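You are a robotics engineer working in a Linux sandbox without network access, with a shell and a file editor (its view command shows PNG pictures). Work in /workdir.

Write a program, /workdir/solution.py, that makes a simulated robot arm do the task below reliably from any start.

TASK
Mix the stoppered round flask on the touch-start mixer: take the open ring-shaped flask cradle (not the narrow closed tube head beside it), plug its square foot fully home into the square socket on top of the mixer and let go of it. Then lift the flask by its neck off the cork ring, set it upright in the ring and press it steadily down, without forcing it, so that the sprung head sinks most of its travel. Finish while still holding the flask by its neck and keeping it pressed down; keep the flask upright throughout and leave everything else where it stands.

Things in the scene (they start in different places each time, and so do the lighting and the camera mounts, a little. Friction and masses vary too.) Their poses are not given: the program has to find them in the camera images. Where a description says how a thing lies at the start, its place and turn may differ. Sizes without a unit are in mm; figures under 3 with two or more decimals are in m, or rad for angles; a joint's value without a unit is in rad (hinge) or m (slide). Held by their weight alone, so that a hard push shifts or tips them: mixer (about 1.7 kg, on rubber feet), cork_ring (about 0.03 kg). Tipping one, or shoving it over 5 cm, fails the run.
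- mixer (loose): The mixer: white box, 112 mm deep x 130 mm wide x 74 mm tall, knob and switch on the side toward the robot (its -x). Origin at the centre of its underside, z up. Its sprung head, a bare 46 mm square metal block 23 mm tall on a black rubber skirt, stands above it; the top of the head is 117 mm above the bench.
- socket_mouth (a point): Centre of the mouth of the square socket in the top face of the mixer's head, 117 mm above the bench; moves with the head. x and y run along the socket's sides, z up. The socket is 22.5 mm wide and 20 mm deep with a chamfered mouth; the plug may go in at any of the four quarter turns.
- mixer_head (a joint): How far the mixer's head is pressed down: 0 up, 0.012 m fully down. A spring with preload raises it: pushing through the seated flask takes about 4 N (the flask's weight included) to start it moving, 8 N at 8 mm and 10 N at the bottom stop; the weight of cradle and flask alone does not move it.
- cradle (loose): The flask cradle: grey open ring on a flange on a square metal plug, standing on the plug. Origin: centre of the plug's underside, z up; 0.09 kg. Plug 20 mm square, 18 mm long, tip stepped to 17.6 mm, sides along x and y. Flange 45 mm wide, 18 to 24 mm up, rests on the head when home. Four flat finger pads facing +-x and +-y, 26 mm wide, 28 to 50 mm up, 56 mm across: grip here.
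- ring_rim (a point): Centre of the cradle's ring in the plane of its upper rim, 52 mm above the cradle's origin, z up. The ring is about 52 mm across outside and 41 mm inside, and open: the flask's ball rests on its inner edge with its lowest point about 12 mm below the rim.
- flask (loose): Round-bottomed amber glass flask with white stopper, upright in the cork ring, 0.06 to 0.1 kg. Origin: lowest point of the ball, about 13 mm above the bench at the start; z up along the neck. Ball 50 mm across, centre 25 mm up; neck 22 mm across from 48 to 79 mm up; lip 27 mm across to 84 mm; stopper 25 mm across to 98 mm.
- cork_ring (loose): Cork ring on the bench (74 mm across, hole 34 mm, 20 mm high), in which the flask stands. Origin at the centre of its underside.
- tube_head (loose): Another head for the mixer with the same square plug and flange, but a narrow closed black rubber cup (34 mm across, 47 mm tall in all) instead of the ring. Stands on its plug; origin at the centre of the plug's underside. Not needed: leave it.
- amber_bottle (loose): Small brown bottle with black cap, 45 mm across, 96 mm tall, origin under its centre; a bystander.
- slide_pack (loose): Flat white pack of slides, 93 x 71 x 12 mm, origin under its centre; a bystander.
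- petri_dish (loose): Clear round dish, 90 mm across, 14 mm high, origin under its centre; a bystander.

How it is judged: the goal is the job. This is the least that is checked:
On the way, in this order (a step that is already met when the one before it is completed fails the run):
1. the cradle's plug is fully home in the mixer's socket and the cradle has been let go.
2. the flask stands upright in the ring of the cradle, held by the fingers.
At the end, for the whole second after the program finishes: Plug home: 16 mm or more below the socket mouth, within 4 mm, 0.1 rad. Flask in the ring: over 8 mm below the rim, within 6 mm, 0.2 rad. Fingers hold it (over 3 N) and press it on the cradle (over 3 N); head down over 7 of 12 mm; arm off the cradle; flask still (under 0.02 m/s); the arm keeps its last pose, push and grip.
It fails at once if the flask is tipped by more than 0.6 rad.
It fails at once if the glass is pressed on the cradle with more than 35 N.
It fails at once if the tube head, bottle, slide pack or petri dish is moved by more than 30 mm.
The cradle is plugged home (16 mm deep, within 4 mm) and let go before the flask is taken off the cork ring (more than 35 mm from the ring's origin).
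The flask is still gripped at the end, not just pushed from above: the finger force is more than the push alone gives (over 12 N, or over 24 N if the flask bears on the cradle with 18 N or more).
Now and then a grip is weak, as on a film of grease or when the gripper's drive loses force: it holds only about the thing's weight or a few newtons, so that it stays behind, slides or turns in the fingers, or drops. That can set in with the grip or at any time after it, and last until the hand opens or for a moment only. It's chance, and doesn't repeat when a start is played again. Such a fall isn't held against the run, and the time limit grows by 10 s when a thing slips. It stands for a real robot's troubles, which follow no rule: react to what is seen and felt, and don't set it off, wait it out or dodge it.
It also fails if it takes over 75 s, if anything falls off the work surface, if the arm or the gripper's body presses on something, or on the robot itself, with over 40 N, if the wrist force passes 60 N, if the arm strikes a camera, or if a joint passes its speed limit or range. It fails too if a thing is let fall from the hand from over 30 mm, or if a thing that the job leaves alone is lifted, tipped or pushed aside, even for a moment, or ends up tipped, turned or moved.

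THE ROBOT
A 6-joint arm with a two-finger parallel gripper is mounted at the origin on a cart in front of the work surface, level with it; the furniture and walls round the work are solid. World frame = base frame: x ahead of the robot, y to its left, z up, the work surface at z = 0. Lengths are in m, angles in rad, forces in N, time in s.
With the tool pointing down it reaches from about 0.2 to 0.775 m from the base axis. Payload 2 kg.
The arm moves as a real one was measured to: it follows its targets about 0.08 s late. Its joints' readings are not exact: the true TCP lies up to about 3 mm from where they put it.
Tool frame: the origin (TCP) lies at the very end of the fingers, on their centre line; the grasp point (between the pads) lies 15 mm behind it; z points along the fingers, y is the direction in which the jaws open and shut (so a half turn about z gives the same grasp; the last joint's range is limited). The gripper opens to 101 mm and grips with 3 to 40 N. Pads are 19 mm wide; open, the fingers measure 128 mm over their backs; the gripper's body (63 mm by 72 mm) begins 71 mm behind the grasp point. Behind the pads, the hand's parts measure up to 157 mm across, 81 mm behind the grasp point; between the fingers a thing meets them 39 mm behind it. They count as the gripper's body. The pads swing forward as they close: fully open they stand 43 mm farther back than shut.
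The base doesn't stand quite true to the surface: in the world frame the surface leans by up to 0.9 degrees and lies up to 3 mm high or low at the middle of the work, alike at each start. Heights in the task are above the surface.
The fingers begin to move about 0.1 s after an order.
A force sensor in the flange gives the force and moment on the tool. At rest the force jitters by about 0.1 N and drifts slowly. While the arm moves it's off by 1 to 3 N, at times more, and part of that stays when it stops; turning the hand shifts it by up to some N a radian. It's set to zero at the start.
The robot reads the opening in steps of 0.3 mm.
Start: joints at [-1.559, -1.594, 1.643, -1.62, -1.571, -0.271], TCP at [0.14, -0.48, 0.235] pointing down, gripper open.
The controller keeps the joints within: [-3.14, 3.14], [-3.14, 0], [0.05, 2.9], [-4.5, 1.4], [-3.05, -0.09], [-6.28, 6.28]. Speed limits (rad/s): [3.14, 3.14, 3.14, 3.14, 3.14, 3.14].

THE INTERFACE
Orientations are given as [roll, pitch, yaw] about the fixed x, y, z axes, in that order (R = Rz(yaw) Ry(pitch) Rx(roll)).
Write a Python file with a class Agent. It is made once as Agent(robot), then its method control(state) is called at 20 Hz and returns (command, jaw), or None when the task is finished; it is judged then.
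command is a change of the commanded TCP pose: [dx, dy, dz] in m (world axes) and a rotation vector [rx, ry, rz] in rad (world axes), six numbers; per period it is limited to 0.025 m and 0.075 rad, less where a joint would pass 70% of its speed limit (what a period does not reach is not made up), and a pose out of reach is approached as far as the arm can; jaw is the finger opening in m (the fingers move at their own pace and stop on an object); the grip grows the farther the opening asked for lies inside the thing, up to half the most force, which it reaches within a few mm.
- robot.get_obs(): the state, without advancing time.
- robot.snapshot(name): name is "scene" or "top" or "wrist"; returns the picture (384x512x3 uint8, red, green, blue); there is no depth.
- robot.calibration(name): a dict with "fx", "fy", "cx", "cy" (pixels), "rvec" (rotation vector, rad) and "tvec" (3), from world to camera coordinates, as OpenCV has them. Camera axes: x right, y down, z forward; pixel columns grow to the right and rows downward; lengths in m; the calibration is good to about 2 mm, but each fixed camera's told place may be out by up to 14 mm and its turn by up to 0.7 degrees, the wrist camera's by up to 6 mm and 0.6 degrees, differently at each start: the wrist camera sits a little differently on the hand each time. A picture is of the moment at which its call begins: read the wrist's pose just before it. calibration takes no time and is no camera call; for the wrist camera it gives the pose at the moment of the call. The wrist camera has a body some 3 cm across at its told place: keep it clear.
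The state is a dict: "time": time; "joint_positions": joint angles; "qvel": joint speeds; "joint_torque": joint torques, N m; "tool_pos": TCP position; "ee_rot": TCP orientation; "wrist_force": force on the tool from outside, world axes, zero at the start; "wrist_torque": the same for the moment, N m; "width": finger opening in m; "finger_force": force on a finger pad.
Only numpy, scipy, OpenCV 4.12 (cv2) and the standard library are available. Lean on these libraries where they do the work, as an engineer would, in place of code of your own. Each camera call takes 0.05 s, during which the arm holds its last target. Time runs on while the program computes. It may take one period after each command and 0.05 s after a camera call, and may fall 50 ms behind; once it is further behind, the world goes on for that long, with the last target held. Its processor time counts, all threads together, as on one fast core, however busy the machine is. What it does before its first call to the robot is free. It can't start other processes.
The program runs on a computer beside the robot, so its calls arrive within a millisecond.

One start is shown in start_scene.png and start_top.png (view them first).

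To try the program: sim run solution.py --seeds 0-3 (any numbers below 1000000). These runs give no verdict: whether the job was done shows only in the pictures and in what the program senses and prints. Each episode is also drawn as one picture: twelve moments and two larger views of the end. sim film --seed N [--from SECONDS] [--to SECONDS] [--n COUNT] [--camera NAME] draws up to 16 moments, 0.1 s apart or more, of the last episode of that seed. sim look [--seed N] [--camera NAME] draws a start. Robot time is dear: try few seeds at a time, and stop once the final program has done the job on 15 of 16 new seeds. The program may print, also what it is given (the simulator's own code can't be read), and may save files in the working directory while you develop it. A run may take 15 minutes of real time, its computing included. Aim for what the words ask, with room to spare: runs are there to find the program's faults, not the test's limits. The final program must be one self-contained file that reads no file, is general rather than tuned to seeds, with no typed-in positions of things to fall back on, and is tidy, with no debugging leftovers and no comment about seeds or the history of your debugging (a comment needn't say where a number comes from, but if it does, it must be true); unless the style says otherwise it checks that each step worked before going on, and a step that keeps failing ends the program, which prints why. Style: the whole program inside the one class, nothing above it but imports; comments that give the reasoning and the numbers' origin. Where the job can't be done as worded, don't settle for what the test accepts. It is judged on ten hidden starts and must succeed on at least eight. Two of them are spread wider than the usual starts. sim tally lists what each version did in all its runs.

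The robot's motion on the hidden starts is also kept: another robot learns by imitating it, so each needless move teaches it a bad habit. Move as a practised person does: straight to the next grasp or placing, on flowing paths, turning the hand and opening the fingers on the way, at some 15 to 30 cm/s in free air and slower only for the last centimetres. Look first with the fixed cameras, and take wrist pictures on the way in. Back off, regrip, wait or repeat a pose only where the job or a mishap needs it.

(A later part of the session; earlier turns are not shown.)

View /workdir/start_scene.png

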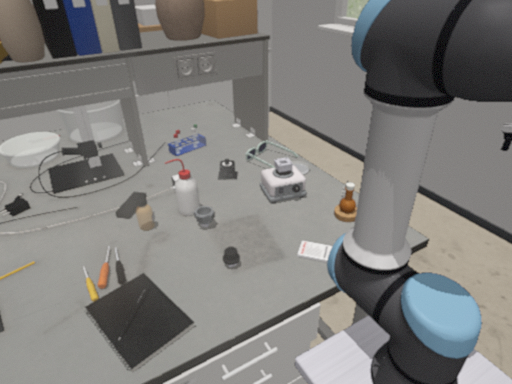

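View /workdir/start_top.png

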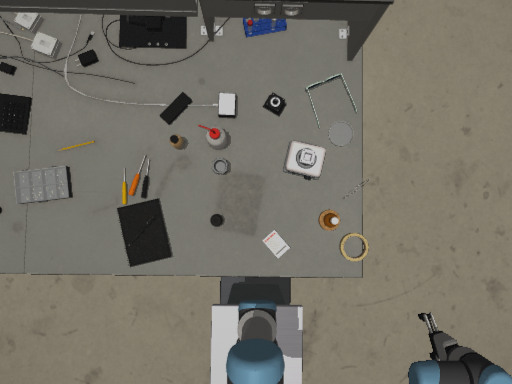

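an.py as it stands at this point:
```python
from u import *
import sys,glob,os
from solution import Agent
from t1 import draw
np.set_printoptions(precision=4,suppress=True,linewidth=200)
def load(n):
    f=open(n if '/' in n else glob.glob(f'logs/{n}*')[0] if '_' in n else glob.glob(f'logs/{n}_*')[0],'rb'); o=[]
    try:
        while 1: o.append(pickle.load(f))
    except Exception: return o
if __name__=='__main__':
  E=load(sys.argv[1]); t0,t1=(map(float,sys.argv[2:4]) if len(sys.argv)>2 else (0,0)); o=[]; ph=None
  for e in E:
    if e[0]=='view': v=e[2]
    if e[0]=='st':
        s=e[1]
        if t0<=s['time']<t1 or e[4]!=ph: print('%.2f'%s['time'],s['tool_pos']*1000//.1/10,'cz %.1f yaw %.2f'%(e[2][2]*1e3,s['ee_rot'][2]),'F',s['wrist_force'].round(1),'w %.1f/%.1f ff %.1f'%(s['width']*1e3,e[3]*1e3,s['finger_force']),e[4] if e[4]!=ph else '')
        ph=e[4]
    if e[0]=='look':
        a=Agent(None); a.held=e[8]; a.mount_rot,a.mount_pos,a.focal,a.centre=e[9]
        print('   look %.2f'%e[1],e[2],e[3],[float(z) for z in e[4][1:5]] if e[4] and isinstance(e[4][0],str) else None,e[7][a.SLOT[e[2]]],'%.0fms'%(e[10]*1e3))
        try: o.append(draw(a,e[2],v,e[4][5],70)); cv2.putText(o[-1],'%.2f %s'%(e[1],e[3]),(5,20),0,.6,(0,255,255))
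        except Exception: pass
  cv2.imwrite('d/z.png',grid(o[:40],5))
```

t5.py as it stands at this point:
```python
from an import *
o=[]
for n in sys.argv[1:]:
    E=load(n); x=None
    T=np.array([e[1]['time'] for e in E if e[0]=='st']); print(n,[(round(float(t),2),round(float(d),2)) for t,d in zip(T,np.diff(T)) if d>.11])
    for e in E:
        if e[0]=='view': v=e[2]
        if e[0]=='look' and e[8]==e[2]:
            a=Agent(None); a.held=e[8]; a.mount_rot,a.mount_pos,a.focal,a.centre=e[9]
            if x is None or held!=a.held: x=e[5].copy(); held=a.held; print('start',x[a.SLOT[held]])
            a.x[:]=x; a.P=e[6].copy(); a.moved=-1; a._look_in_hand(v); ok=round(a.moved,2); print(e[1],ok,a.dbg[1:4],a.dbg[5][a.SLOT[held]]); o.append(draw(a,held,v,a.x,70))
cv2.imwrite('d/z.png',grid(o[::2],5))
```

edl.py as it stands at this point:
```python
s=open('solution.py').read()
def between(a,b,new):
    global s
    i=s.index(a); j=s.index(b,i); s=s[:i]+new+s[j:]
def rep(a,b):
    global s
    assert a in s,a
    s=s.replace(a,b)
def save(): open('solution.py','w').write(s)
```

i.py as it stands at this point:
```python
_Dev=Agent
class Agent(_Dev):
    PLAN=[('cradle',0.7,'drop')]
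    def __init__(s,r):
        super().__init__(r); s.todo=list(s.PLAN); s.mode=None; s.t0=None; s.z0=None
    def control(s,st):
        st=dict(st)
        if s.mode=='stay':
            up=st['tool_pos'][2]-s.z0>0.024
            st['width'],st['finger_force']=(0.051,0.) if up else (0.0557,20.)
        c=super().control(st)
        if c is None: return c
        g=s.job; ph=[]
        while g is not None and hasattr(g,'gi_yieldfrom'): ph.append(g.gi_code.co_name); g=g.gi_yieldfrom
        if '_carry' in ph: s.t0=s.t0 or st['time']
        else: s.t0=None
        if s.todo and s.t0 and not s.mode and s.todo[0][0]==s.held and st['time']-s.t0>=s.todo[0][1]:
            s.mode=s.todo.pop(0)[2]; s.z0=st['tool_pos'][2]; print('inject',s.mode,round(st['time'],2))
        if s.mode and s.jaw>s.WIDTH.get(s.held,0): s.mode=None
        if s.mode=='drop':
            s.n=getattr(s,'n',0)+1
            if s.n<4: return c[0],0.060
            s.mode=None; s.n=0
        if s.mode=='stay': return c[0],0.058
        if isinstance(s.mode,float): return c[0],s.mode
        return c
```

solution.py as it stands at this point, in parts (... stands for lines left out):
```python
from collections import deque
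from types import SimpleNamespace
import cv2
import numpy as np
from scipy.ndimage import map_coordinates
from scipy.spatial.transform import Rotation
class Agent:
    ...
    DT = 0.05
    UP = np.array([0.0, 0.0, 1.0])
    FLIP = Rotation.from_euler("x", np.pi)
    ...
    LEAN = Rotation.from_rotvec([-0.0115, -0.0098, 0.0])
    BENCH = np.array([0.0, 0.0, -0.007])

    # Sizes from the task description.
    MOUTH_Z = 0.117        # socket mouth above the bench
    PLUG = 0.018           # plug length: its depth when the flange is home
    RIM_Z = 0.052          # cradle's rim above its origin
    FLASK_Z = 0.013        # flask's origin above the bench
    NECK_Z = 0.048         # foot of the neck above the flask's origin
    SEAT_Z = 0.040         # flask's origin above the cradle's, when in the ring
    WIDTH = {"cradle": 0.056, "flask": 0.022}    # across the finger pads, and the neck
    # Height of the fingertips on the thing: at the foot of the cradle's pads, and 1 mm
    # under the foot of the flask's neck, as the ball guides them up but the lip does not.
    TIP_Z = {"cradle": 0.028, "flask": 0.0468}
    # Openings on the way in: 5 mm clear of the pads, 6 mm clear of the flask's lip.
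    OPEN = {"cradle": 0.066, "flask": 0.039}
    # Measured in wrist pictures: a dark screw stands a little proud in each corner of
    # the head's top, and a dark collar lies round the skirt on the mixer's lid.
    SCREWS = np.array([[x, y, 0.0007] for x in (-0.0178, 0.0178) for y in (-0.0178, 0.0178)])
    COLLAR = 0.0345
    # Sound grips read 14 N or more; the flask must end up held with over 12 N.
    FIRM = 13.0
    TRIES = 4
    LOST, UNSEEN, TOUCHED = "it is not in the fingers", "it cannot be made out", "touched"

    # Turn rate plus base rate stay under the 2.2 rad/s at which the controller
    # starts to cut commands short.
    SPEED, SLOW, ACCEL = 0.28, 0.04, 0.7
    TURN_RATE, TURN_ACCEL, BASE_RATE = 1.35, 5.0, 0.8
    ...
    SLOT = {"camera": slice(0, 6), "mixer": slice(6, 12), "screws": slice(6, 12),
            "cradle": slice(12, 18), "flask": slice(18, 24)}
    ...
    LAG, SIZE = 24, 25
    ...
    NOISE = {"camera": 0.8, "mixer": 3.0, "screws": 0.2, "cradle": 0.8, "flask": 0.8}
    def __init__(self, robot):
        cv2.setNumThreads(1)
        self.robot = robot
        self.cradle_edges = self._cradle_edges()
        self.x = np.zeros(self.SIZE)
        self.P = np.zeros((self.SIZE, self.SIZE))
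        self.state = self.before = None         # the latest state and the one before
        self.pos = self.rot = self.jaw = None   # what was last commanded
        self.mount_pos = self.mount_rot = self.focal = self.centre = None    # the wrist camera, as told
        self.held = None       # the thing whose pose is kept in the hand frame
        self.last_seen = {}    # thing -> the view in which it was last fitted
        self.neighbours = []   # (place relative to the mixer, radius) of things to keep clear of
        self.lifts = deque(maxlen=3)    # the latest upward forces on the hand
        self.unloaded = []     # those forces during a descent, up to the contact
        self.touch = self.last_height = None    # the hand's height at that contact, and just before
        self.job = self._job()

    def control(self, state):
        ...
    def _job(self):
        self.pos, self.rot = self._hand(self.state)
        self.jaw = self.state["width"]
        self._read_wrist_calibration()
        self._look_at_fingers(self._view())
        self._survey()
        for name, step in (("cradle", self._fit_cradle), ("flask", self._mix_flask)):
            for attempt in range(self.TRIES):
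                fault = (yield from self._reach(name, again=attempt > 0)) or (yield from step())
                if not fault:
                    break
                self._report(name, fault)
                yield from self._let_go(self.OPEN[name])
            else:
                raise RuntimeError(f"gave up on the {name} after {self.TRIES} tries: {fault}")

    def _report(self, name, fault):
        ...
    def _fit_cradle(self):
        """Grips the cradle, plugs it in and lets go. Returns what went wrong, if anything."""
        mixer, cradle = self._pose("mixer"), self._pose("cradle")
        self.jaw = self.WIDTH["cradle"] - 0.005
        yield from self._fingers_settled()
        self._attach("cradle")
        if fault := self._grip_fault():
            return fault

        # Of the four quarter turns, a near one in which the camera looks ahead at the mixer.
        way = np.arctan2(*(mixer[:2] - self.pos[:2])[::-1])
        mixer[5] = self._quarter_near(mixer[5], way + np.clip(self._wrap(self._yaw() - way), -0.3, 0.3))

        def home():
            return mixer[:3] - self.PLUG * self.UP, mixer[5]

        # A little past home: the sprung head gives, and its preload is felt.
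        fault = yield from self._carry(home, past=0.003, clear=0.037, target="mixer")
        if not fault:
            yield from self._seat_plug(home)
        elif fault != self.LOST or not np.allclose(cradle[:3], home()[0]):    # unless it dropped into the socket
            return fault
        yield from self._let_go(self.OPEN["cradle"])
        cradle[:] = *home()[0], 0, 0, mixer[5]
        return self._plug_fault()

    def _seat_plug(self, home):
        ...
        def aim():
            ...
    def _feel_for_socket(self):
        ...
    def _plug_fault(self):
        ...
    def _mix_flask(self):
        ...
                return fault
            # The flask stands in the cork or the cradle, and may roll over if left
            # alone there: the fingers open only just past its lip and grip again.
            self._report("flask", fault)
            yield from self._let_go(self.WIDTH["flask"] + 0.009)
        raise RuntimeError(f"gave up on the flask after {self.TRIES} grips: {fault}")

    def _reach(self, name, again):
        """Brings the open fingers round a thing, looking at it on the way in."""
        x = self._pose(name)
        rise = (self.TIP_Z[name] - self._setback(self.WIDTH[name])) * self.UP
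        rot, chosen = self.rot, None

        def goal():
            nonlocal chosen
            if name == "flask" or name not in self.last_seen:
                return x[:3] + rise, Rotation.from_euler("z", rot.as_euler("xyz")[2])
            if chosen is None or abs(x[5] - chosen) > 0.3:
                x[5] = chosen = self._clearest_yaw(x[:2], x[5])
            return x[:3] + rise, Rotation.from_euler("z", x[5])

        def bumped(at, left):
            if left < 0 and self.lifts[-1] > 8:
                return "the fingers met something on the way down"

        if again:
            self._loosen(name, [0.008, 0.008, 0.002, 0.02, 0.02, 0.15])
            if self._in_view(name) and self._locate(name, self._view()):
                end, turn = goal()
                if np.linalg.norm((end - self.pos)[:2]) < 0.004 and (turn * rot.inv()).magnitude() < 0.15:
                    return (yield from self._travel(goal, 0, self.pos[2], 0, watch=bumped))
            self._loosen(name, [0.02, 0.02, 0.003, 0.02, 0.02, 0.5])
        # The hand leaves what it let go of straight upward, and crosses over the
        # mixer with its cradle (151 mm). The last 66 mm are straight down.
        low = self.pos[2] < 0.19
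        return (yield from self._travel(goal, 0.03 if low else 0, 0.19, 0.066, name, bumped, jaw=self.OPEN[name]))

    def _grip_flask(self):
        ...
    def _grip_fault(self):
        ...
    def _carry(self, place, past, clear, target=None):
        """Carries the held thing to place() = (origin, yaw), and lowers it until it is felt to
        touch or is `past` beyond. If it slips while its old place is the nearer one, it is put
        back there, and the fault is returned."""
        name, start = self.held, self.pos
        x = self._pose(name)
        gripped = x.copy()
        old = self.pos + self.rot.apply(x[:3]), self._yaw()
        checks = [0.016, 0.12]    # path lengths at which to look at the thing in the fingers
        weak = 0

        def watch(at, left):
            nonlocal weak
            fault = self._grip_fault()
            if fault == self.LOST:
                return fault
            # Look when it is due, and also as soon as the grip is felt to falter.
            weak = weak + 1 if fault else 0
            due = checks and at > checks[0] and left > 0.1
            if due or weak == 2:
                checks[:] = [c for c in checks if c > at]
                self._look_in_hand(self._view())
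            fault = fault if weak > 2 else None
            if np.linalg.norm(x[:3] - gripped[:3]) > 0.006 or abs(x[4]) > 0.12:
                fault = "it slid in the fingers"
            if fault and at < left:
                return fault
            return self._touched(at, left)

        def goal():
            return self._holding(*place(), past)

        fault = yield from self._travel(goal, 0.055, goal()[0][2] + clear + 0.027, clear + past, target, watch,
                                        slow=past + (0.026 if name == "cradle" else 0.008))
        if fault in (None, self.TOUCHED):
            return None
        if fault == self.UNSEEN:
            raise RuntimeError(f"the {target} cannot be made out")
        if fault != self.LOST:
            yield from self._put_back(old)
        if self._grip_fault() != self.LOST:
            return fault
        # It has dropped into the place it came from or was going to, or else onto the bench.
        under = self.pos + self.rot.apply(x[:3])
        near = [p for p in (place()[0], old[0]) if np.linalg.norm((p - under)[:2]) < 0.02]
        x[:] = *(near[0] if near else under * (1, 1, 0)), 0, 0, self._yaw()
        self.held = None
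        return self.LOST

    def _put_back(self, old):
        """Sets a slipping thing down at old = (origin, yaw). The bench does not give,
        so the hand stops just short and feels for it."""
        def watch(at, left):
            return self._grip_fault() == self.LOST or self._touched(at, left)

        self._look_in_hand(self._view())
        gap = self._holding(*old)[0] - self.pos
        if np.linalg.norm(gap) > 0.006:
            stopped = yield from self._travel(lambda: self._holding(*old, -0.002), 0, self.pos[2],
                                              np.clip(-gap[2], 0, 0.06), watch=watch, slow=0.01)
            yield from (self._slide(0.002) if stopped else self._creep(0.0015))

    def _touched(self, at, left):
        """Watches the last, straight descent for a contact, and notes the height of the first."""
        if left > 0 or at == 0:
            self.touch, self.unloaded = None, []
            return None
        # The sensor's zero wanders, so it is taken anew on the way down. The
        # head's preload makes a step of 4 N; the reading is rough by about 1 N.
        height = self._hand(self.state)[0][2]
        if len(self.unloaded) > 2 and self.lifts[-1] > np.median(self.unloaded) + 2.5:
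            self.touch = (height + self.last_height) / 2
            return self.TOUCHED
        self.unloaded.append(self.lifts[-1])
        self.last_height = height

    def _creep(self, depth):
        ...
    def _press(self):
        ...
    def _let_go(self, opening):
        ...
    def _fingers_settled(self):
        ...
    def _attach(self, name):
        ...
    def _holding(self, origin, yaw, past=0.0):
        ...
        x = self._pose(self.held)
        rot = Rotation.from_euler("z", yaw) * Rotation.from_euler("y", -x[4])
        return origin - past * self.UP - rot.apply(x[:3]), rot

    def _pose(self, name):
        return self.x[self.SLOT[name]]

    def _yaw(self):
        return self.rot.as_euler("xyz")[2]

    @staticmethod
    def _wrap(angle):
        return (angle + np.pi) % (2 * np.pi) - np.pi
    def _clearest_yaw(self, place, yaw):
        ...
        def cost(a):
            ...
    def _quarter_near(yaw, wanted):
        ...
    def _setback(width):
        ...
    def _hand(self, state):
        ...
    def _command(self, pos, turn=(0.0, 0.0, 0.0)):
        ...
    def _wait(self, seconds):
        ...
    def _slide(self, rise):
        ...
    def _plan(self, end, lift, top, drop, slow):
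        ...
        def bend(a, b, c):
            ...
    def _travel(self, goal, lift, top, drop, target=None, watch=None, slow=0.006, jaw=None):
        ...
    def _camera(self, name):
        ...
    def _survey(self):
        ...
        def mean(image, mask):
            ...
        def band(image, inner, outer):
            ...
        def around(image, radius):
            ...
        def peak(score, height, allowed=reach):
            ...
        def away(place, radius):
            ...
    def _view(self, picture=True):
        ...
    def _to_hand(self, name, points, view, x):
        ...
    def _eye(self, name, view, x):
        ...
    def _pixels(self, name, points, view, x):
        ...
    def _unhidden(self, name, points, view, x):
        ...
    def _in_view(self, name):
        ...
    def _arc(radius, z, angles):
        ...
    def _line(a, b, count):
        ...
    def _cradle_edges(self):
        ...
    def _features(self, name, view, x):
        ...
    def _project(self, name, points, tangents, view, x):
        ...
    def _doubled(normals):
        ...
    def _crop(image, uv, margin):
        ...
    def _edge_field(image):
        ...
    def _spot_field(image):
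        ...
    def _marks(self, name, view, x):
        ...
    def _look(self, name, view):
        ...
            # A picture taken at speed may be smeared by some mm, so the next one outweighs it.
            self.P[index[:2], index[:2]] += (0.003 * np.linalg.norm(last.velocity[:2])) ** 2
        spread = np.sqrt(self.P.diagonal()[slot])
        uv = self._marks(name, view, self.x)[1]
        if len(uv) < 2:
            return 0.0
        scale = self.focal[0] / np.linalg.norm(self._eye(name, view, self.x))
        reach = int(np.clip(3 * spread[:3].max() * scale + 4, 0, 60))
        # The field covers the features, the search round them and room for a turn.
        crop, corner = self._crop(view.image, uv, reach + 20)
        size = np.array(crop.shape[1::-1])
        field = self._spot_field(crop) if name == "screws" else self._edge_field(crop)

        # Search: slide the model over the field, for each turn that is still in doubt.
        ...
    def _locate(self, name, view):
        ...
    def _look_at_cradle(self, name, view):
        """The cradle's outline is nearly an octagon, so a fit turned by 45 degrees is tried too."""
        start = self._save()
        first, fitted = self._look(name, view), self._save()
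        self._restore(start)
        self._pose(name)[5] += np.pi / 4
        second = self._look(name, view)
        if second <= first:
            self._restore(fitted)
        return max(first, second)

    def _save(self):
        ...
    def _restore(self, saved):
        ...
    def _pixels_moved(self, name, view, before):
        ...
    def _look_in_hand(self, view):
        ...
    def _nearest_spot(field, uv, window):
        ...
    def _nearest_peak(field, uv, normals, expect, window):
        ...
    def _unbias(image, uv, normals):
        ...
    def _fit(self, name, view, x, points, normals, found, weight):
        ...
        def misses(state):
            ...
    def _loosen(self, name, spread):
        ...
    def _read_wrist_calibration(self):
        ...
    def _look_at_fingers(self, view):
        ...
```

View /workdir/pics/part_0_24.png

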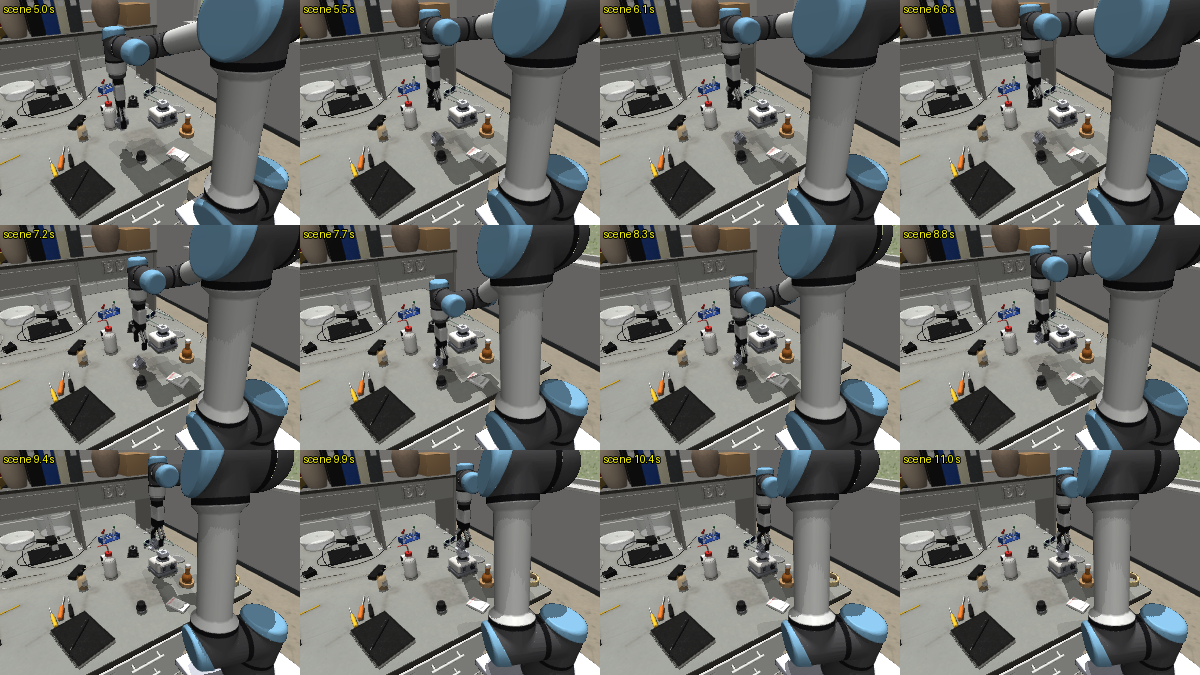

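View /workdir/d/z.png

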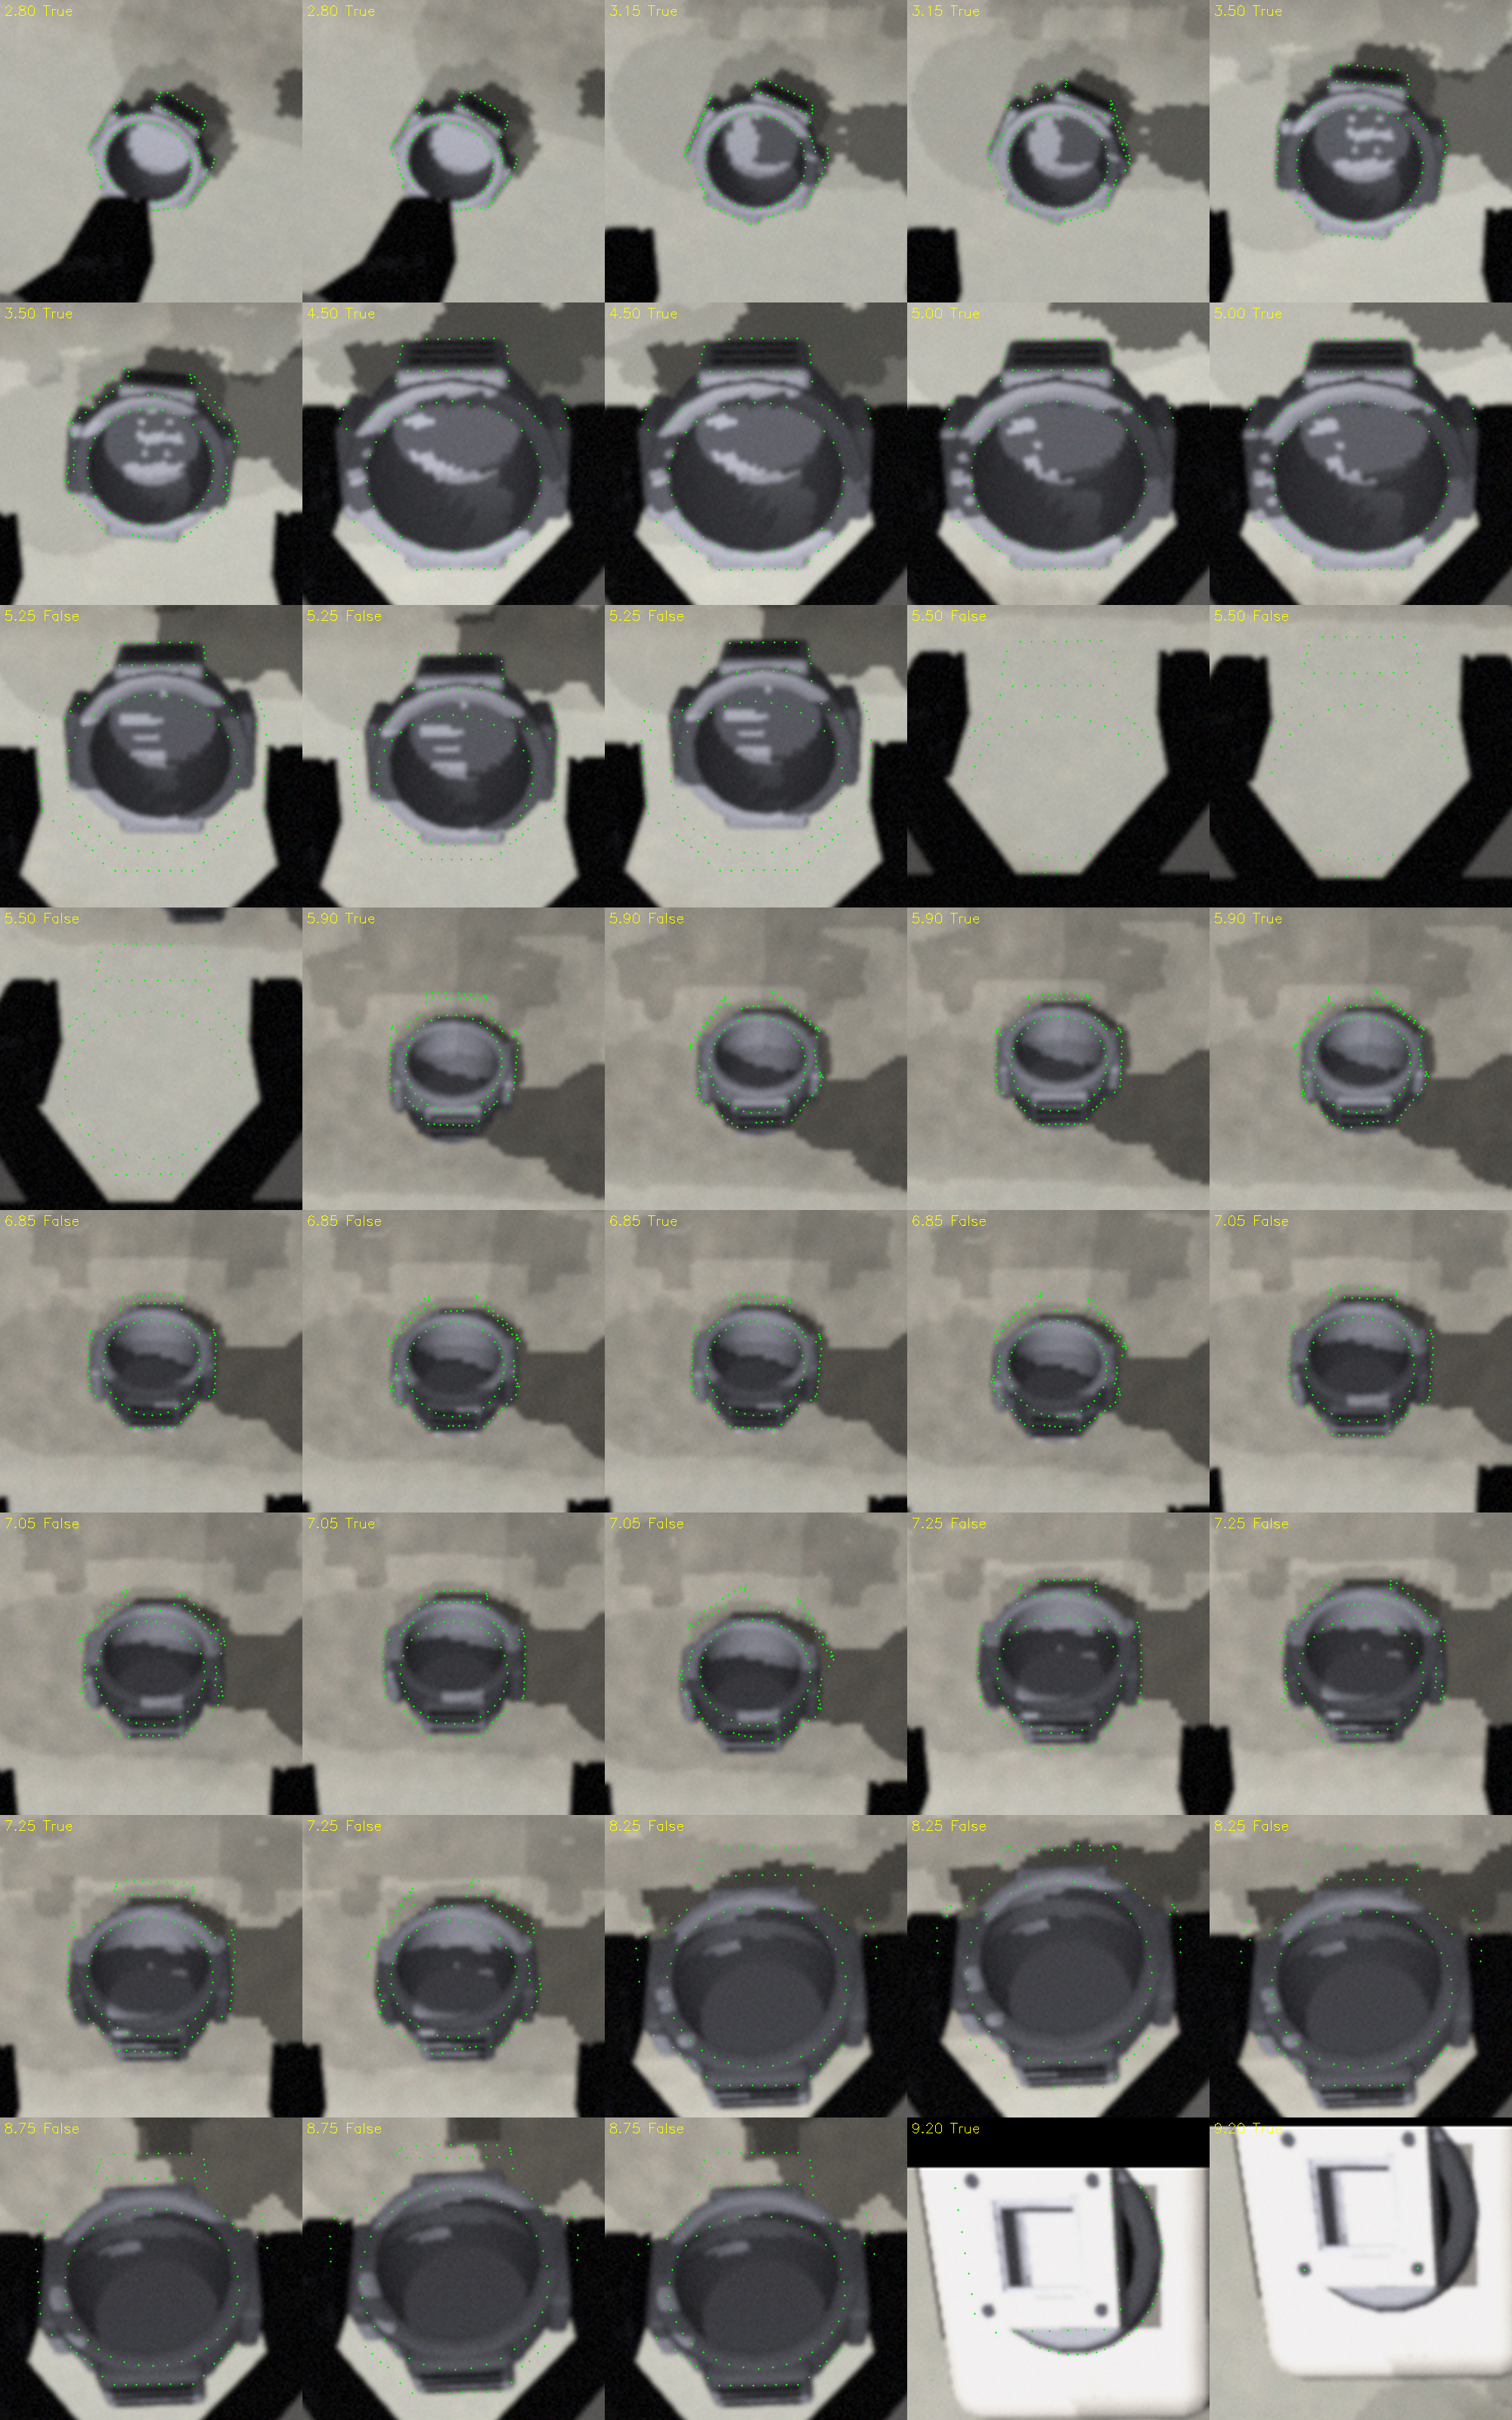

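```bash
cd /workdir && cat > t5.py <<'E'
from an import *
from scipy.spatial.transform import Rotation as R
E=load('35'); o=[]
done=set()
for e in E:
    if e[0]=='view': v=e[2]
    if e[0]=='look' and e[2]=='cradle' and e[8] is None and e[1] not in done:
        done.add(e[1]); res=[]
        for yaw in np.arange(9)*2*np.pi/9:
            a=Agent(None); a.mount_rot,a.mount_pos,a.focal,a.centre=e[9]; a.x[:]=e[5]; a.P=e[6].copy()
            x=a._pose('cradle'); c=x[:2].copy()
            x[3:]=0,0.92,yaw; x[:2]=c-R.from_euler('xyz',x[3:]).apply([0,0,.04])[:2]; x[2]=.007
            a._loosen('cradle',[.02,.02,.002,.03,.03,.5])
            sh=a._look('cradle',v); res.append((sh,yaw,a.x.copy()))
        b=max(res,key=lambda r:r[0]); print('%.2f'%e[1],e[4][2],np.round([r[0] for r in res],2),b[2][12:18])
        o.append(draw(a,'cradle',v,b[2],70))
cv2.imwrite('d/z.png',grid(o,4))
E
python3 t5.py
```

View /workdir/d/z.png

```text
2.80 0.71 [0.   0.   0.   0.43 0.41 0.   0.39 0.47 0.  ] [0.5072 0.2341 0.0071 0.0024 0.9236 4.5804]
3.15 0.78 [0.39 0.38 0.4  0.   0.   0.   0.42 0.   0.  ] [0.5129 0.2243 0.0095 0.0099 0.8773 4.3792]
3.50 0.88 [0. 0. 0. 0. 0. 0. 0. 0. 0.] [0.4681 0.1897 0.007  0.     0.92   0.    ]
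5.90 0.42 [0.   0.   0.   0.   0.   0.   0.69 0.72 0.41] [0.5249 0.1112 0.0081 0.0035 0.8831 4.7044]
6.85 0.0 [0.   0.   0.   0.   0.   0.   0.61 0.61 0.39] [0.5249 0.1115 0.0069 0.0053 0.8898 4.7018]
7.05 0.0 [0.   0.41 0.   0.   0.   0.   0.63 0.64 0.  ] [ 0.5246  0.1105  0.0081 -0.0036  0.8791  4.6907]
7.25 0.0 [0.   0.   0.   0.   0.   0.   0.67 0.63 0.  ] [ 0.5247  0.1093  0.0084 -0.0061  0.8685  4.6839]
```

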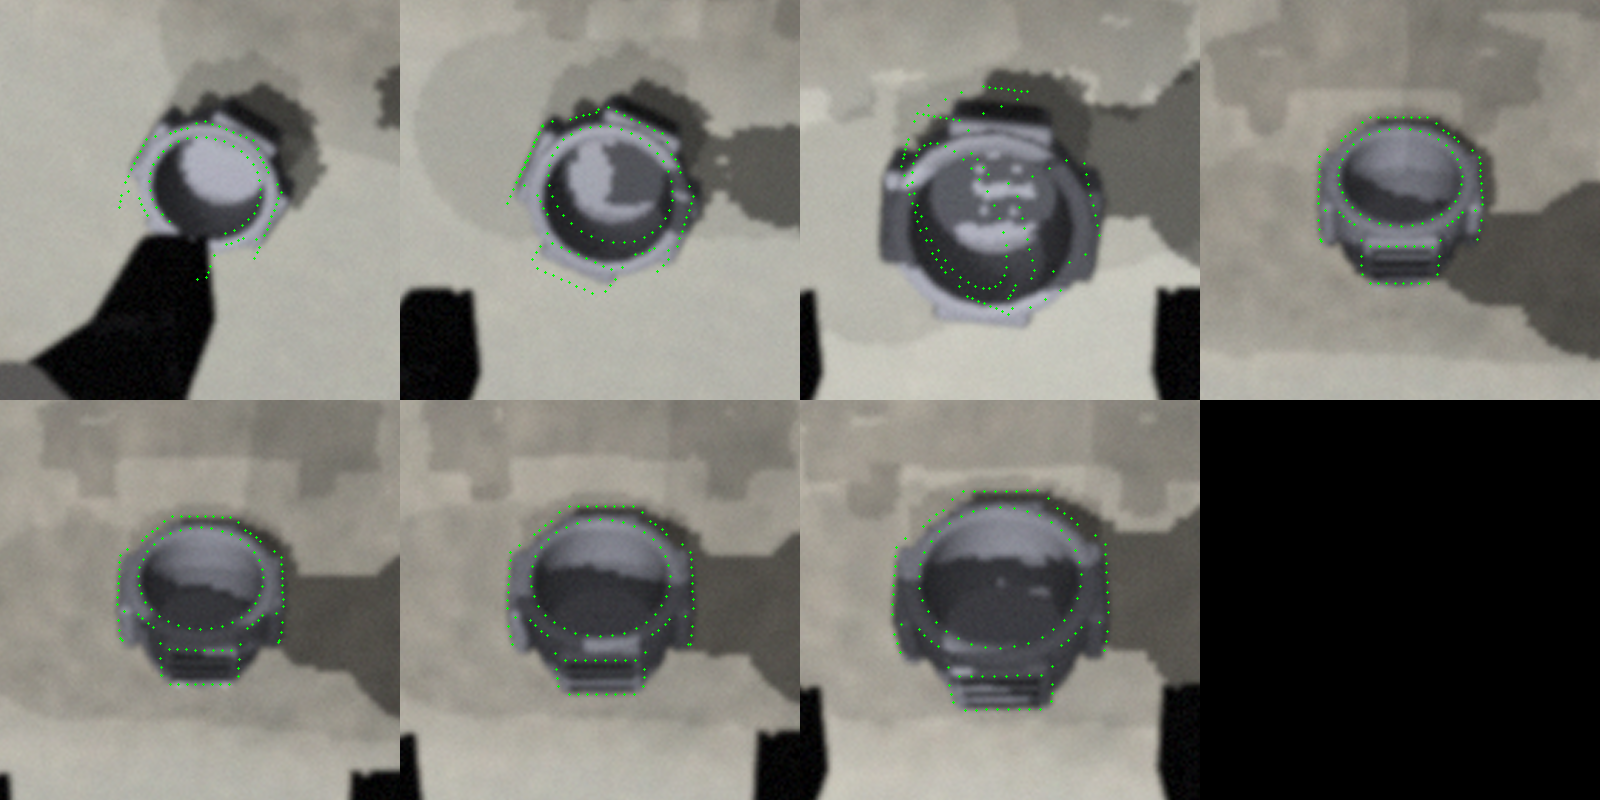

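```bash
cd /workdir && cat > e4.py <<'E'
from edl import *
rep('''    COLLAR = 0.0345
''','''    COLLAR = 0.0345
    # Also measured: the lean of a cradle that has tipped onto its plug's tip and flange.
    TIPPED = 0.88
''')
rep('''    FLASK_Z = 0.013 ''','''    PADS_Z = 0.039         # middle of its finger pads
    FLASK_Z = 0.013 ''')
rep('''        self.last_seen = {} ''','''        self.retrying = False  # after a mishap a thing may lie farther off, or tipped
        self.last_seen = {} ''')
rep('''                fault = (yield from self._reach(name, again=attempt > 0)) or''','''                self.retrying = attempt > 0
                fault = (yield from self._reach(name)) or''')
rep('''        self._attach("cradle")
        if fault := self._grip_fault():
            return fault
''','''        lean = cradle[4]
        self._attach("cradle")
        if fault := self._grip_fault():
            return fault
        if abs(lean) > self.TIPPED / 2:
            cradle[4] = lean / 2
            yield from self._set_down((self.pos * (1, 1, 0), self._yaw()), rise=0.04)
            return "it had tipped over, and was stood up"
''')
between('''    def _reach(self''','''        def bumped''','''    def _reach(self, name):
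        """Brings the open fingers round a thing, looking at it on the way in."""
        x = self._pose(name)
        rise = self.TIP_Z[name] - self._setback(self.WIDTH[name])
        yaw, chosen = self._yaw(), None

        def goal():
            nonlocal chosen
            if name == "flask" or name not in self.last_seen:
                return x[:3] + rise * self.UP, Rotation.from_euler("z", yaw)
            if abs(x[4]) > self.TIPPED / 2:    # the hand takes half the lean now, and half to stand it up
                rot = Rotation.from_euler("yz", [x[4] / 2, x[5]])
                return self._pads(x) + rot.apply((rise - self.PADS_Z) * self.UP), rot
            if chosen is None or abs(x[5] - chosen) > 0.3:
                x[5] = chosen = self._clearest_yaw(x[:2], x[5])
            return x[:3] + rise * self.UP, Rotation.from_euler("z", x[5])

''')
between('''        if again:''','''        # The hand leaves what''','''        if self.retrying:    # if the thing is still right under the fingers, they go straight down again
            self._loosen(name, [0.025, 0.025, 0.002, 0.02, 0.02, 0.5])
            if self._in_view(name) and self._locate(name, self._view()):
                end, rot = goal()
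                if np.linalg.norm((end - self.pos)[:2]) < 0.004 and (rot * self.rot.inv()).magnitude() < 0.15:
                    return (yield from self._travel(goal, 0, self.pos[2], 0, watch=bumped))
''')
rep('''        if fault != self.LOST:
            yield from self._put_back(old)''','''        if self._grip_fault() != self.LOST:
            yield from self._set_down(old)''')
between('''    def _put_back''','''    def _touched''','''    def _set_down(self, place, rise=0.0):
        """Stands the held thing at place = (origin, yaw), going up by `rise` on the way.
        The bench does not give, so the hand stops just short and feels for it."""
        def goal():
            return self._holding(*place, past=-0.002)

        def watch(at, left):
            return self._grip_fault() == self.LOST or self._touched(at, left)

        self._look_in_hand(self._view())
        top = self.pos[2] + rise
        if rise or np.linalg.norm(self._holding(*place)[0] - self.pos) > 0.006:
            drop = np.clip(top - goal()[0][2], 0, 0.06)
            stopped = yield from self._travel(goal, rise / 2, top, drop, watch=watch, slow=0.01)
            yield from (self._slide(0.002) if stopped else self._creep(0.003))

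''')
rep('''    def _yaw(self):''','''    def _pads(self, pose):
        """The point between the finger pads of a cradle in this pose."""
        return pose[:3] + Rotation.from_euler("xyz", pose[3:]).apply(self.PADS_Z * self.UP)

    def _yaw(self):''')
between('''        """The cradle's outline is nearly''','''    def _save''','''        """Keeps the best of several fits. The cradle's outline is nearly an octagon, so it is also
        tried turned by 45 degrees; after a mishap, also tipped over in each direction."""
        x, start = self._pose(name), self._save()
        guesses = [x.copy(), x + (0, 0, 0, 0, 0, np.pi / 4)]
        if self.retrying and name not in self.last_seen:
            for pitch in (self.TIPPED, -self.TIPPED):
                for yaw in self._yaw() + np.pi / 5 * np.arange(-2, 3):
                    guess = np.array([0, 0, 0.007, 0, pitch, yaw])    # on an edge of the 17.6 mm tip
                    guess[:2] = (self._pads(x) - self._pads(guess))[:2]
                    guesses.append(guess)
        best = 0.0, start
        for guess in guesses:
            self._restore(start)
            x[:] = guess
            if (share := self._look(name, view)) > best[0]:
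                best = share, self._save()
        self._restore(best[1])
        return best[0]

''')
rep('''reach = int(np.clip(3 * spread[:3].max() * scale + 4, 0, 60))''','''reach = int(min(3 * spread[:3].max() * scale + 4, 110 if self.retrying else 60))''')
save()
E
python3 e4.py; sed -i 's/_put_back/_set_down/' *.py; awk 'length>120{print FILENAME": "FNR": "length}' solution.py; . ./runi.sh; run 24-25 "[('cradle',0.7,'drop')]"
```

```text
seed 24: ran (22.87 s, 1.12 s of it while the program computed)
  peaks : {'wrist_N': 12.73, 'joint_speed': 0.45}
    log 36_3ea2.pkl
    inject drop 5.0
    5.5 s, cradle: it is not in the fingers
    9.9 s, cradle: it had tipped over, and was stood up
seed 25: ran (25.13 s, 2.13 s of it while the program computed)
  peaks : {'wrist_N': 23.1, 'joint_speed': 0.47}
    log 37_6c4c.pkl
    inject drop 5.0
    5.5 s, cradle: it is not in the fingers
    8.3 s, cradle: the fingers met something on the way down
    11.3 s, cradle: it had tipped over, and was stood up
    20.1 s, flask: the grip is weak
2 run
36_3ea2: T 21.5 looks 73 fail [(5.2, 'cradle'), (5.2, 'cradle'), (5.2, 'cradle')] ming c 0.42 m 0.67 s 1.00 f 0.67 lag 2.2 moved c0.5
     touch cradle -93.0 touch cradle -0.6 touch flask +0.3 | grip 0.70s rise 0.0 w 21.6 ff 14.8 peakF 2.2 | end F 8.3 ff 15.1 w 21.6 sunk 10.6 vis 10.4 (0.67)
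37_6c4c: T 23.8 looks 98 fail [(5.2, 'cradle'), (5.2, 'cradle'), (5.2, 'cradle')] ming c 0.39 m 0.59 s 1.00 f 0.79 lag -1.0 moved c1.2
     touch cradle -91.1 touch cradle -0.1 touch flask +0.7 | grip 1.40s rise 1.0 w 21.3 ff 14.8 peakF 5.2 | end F 9.7 ff 15.8 w 21.3 sunk 10.6 vis 10.3 (0.70)
```

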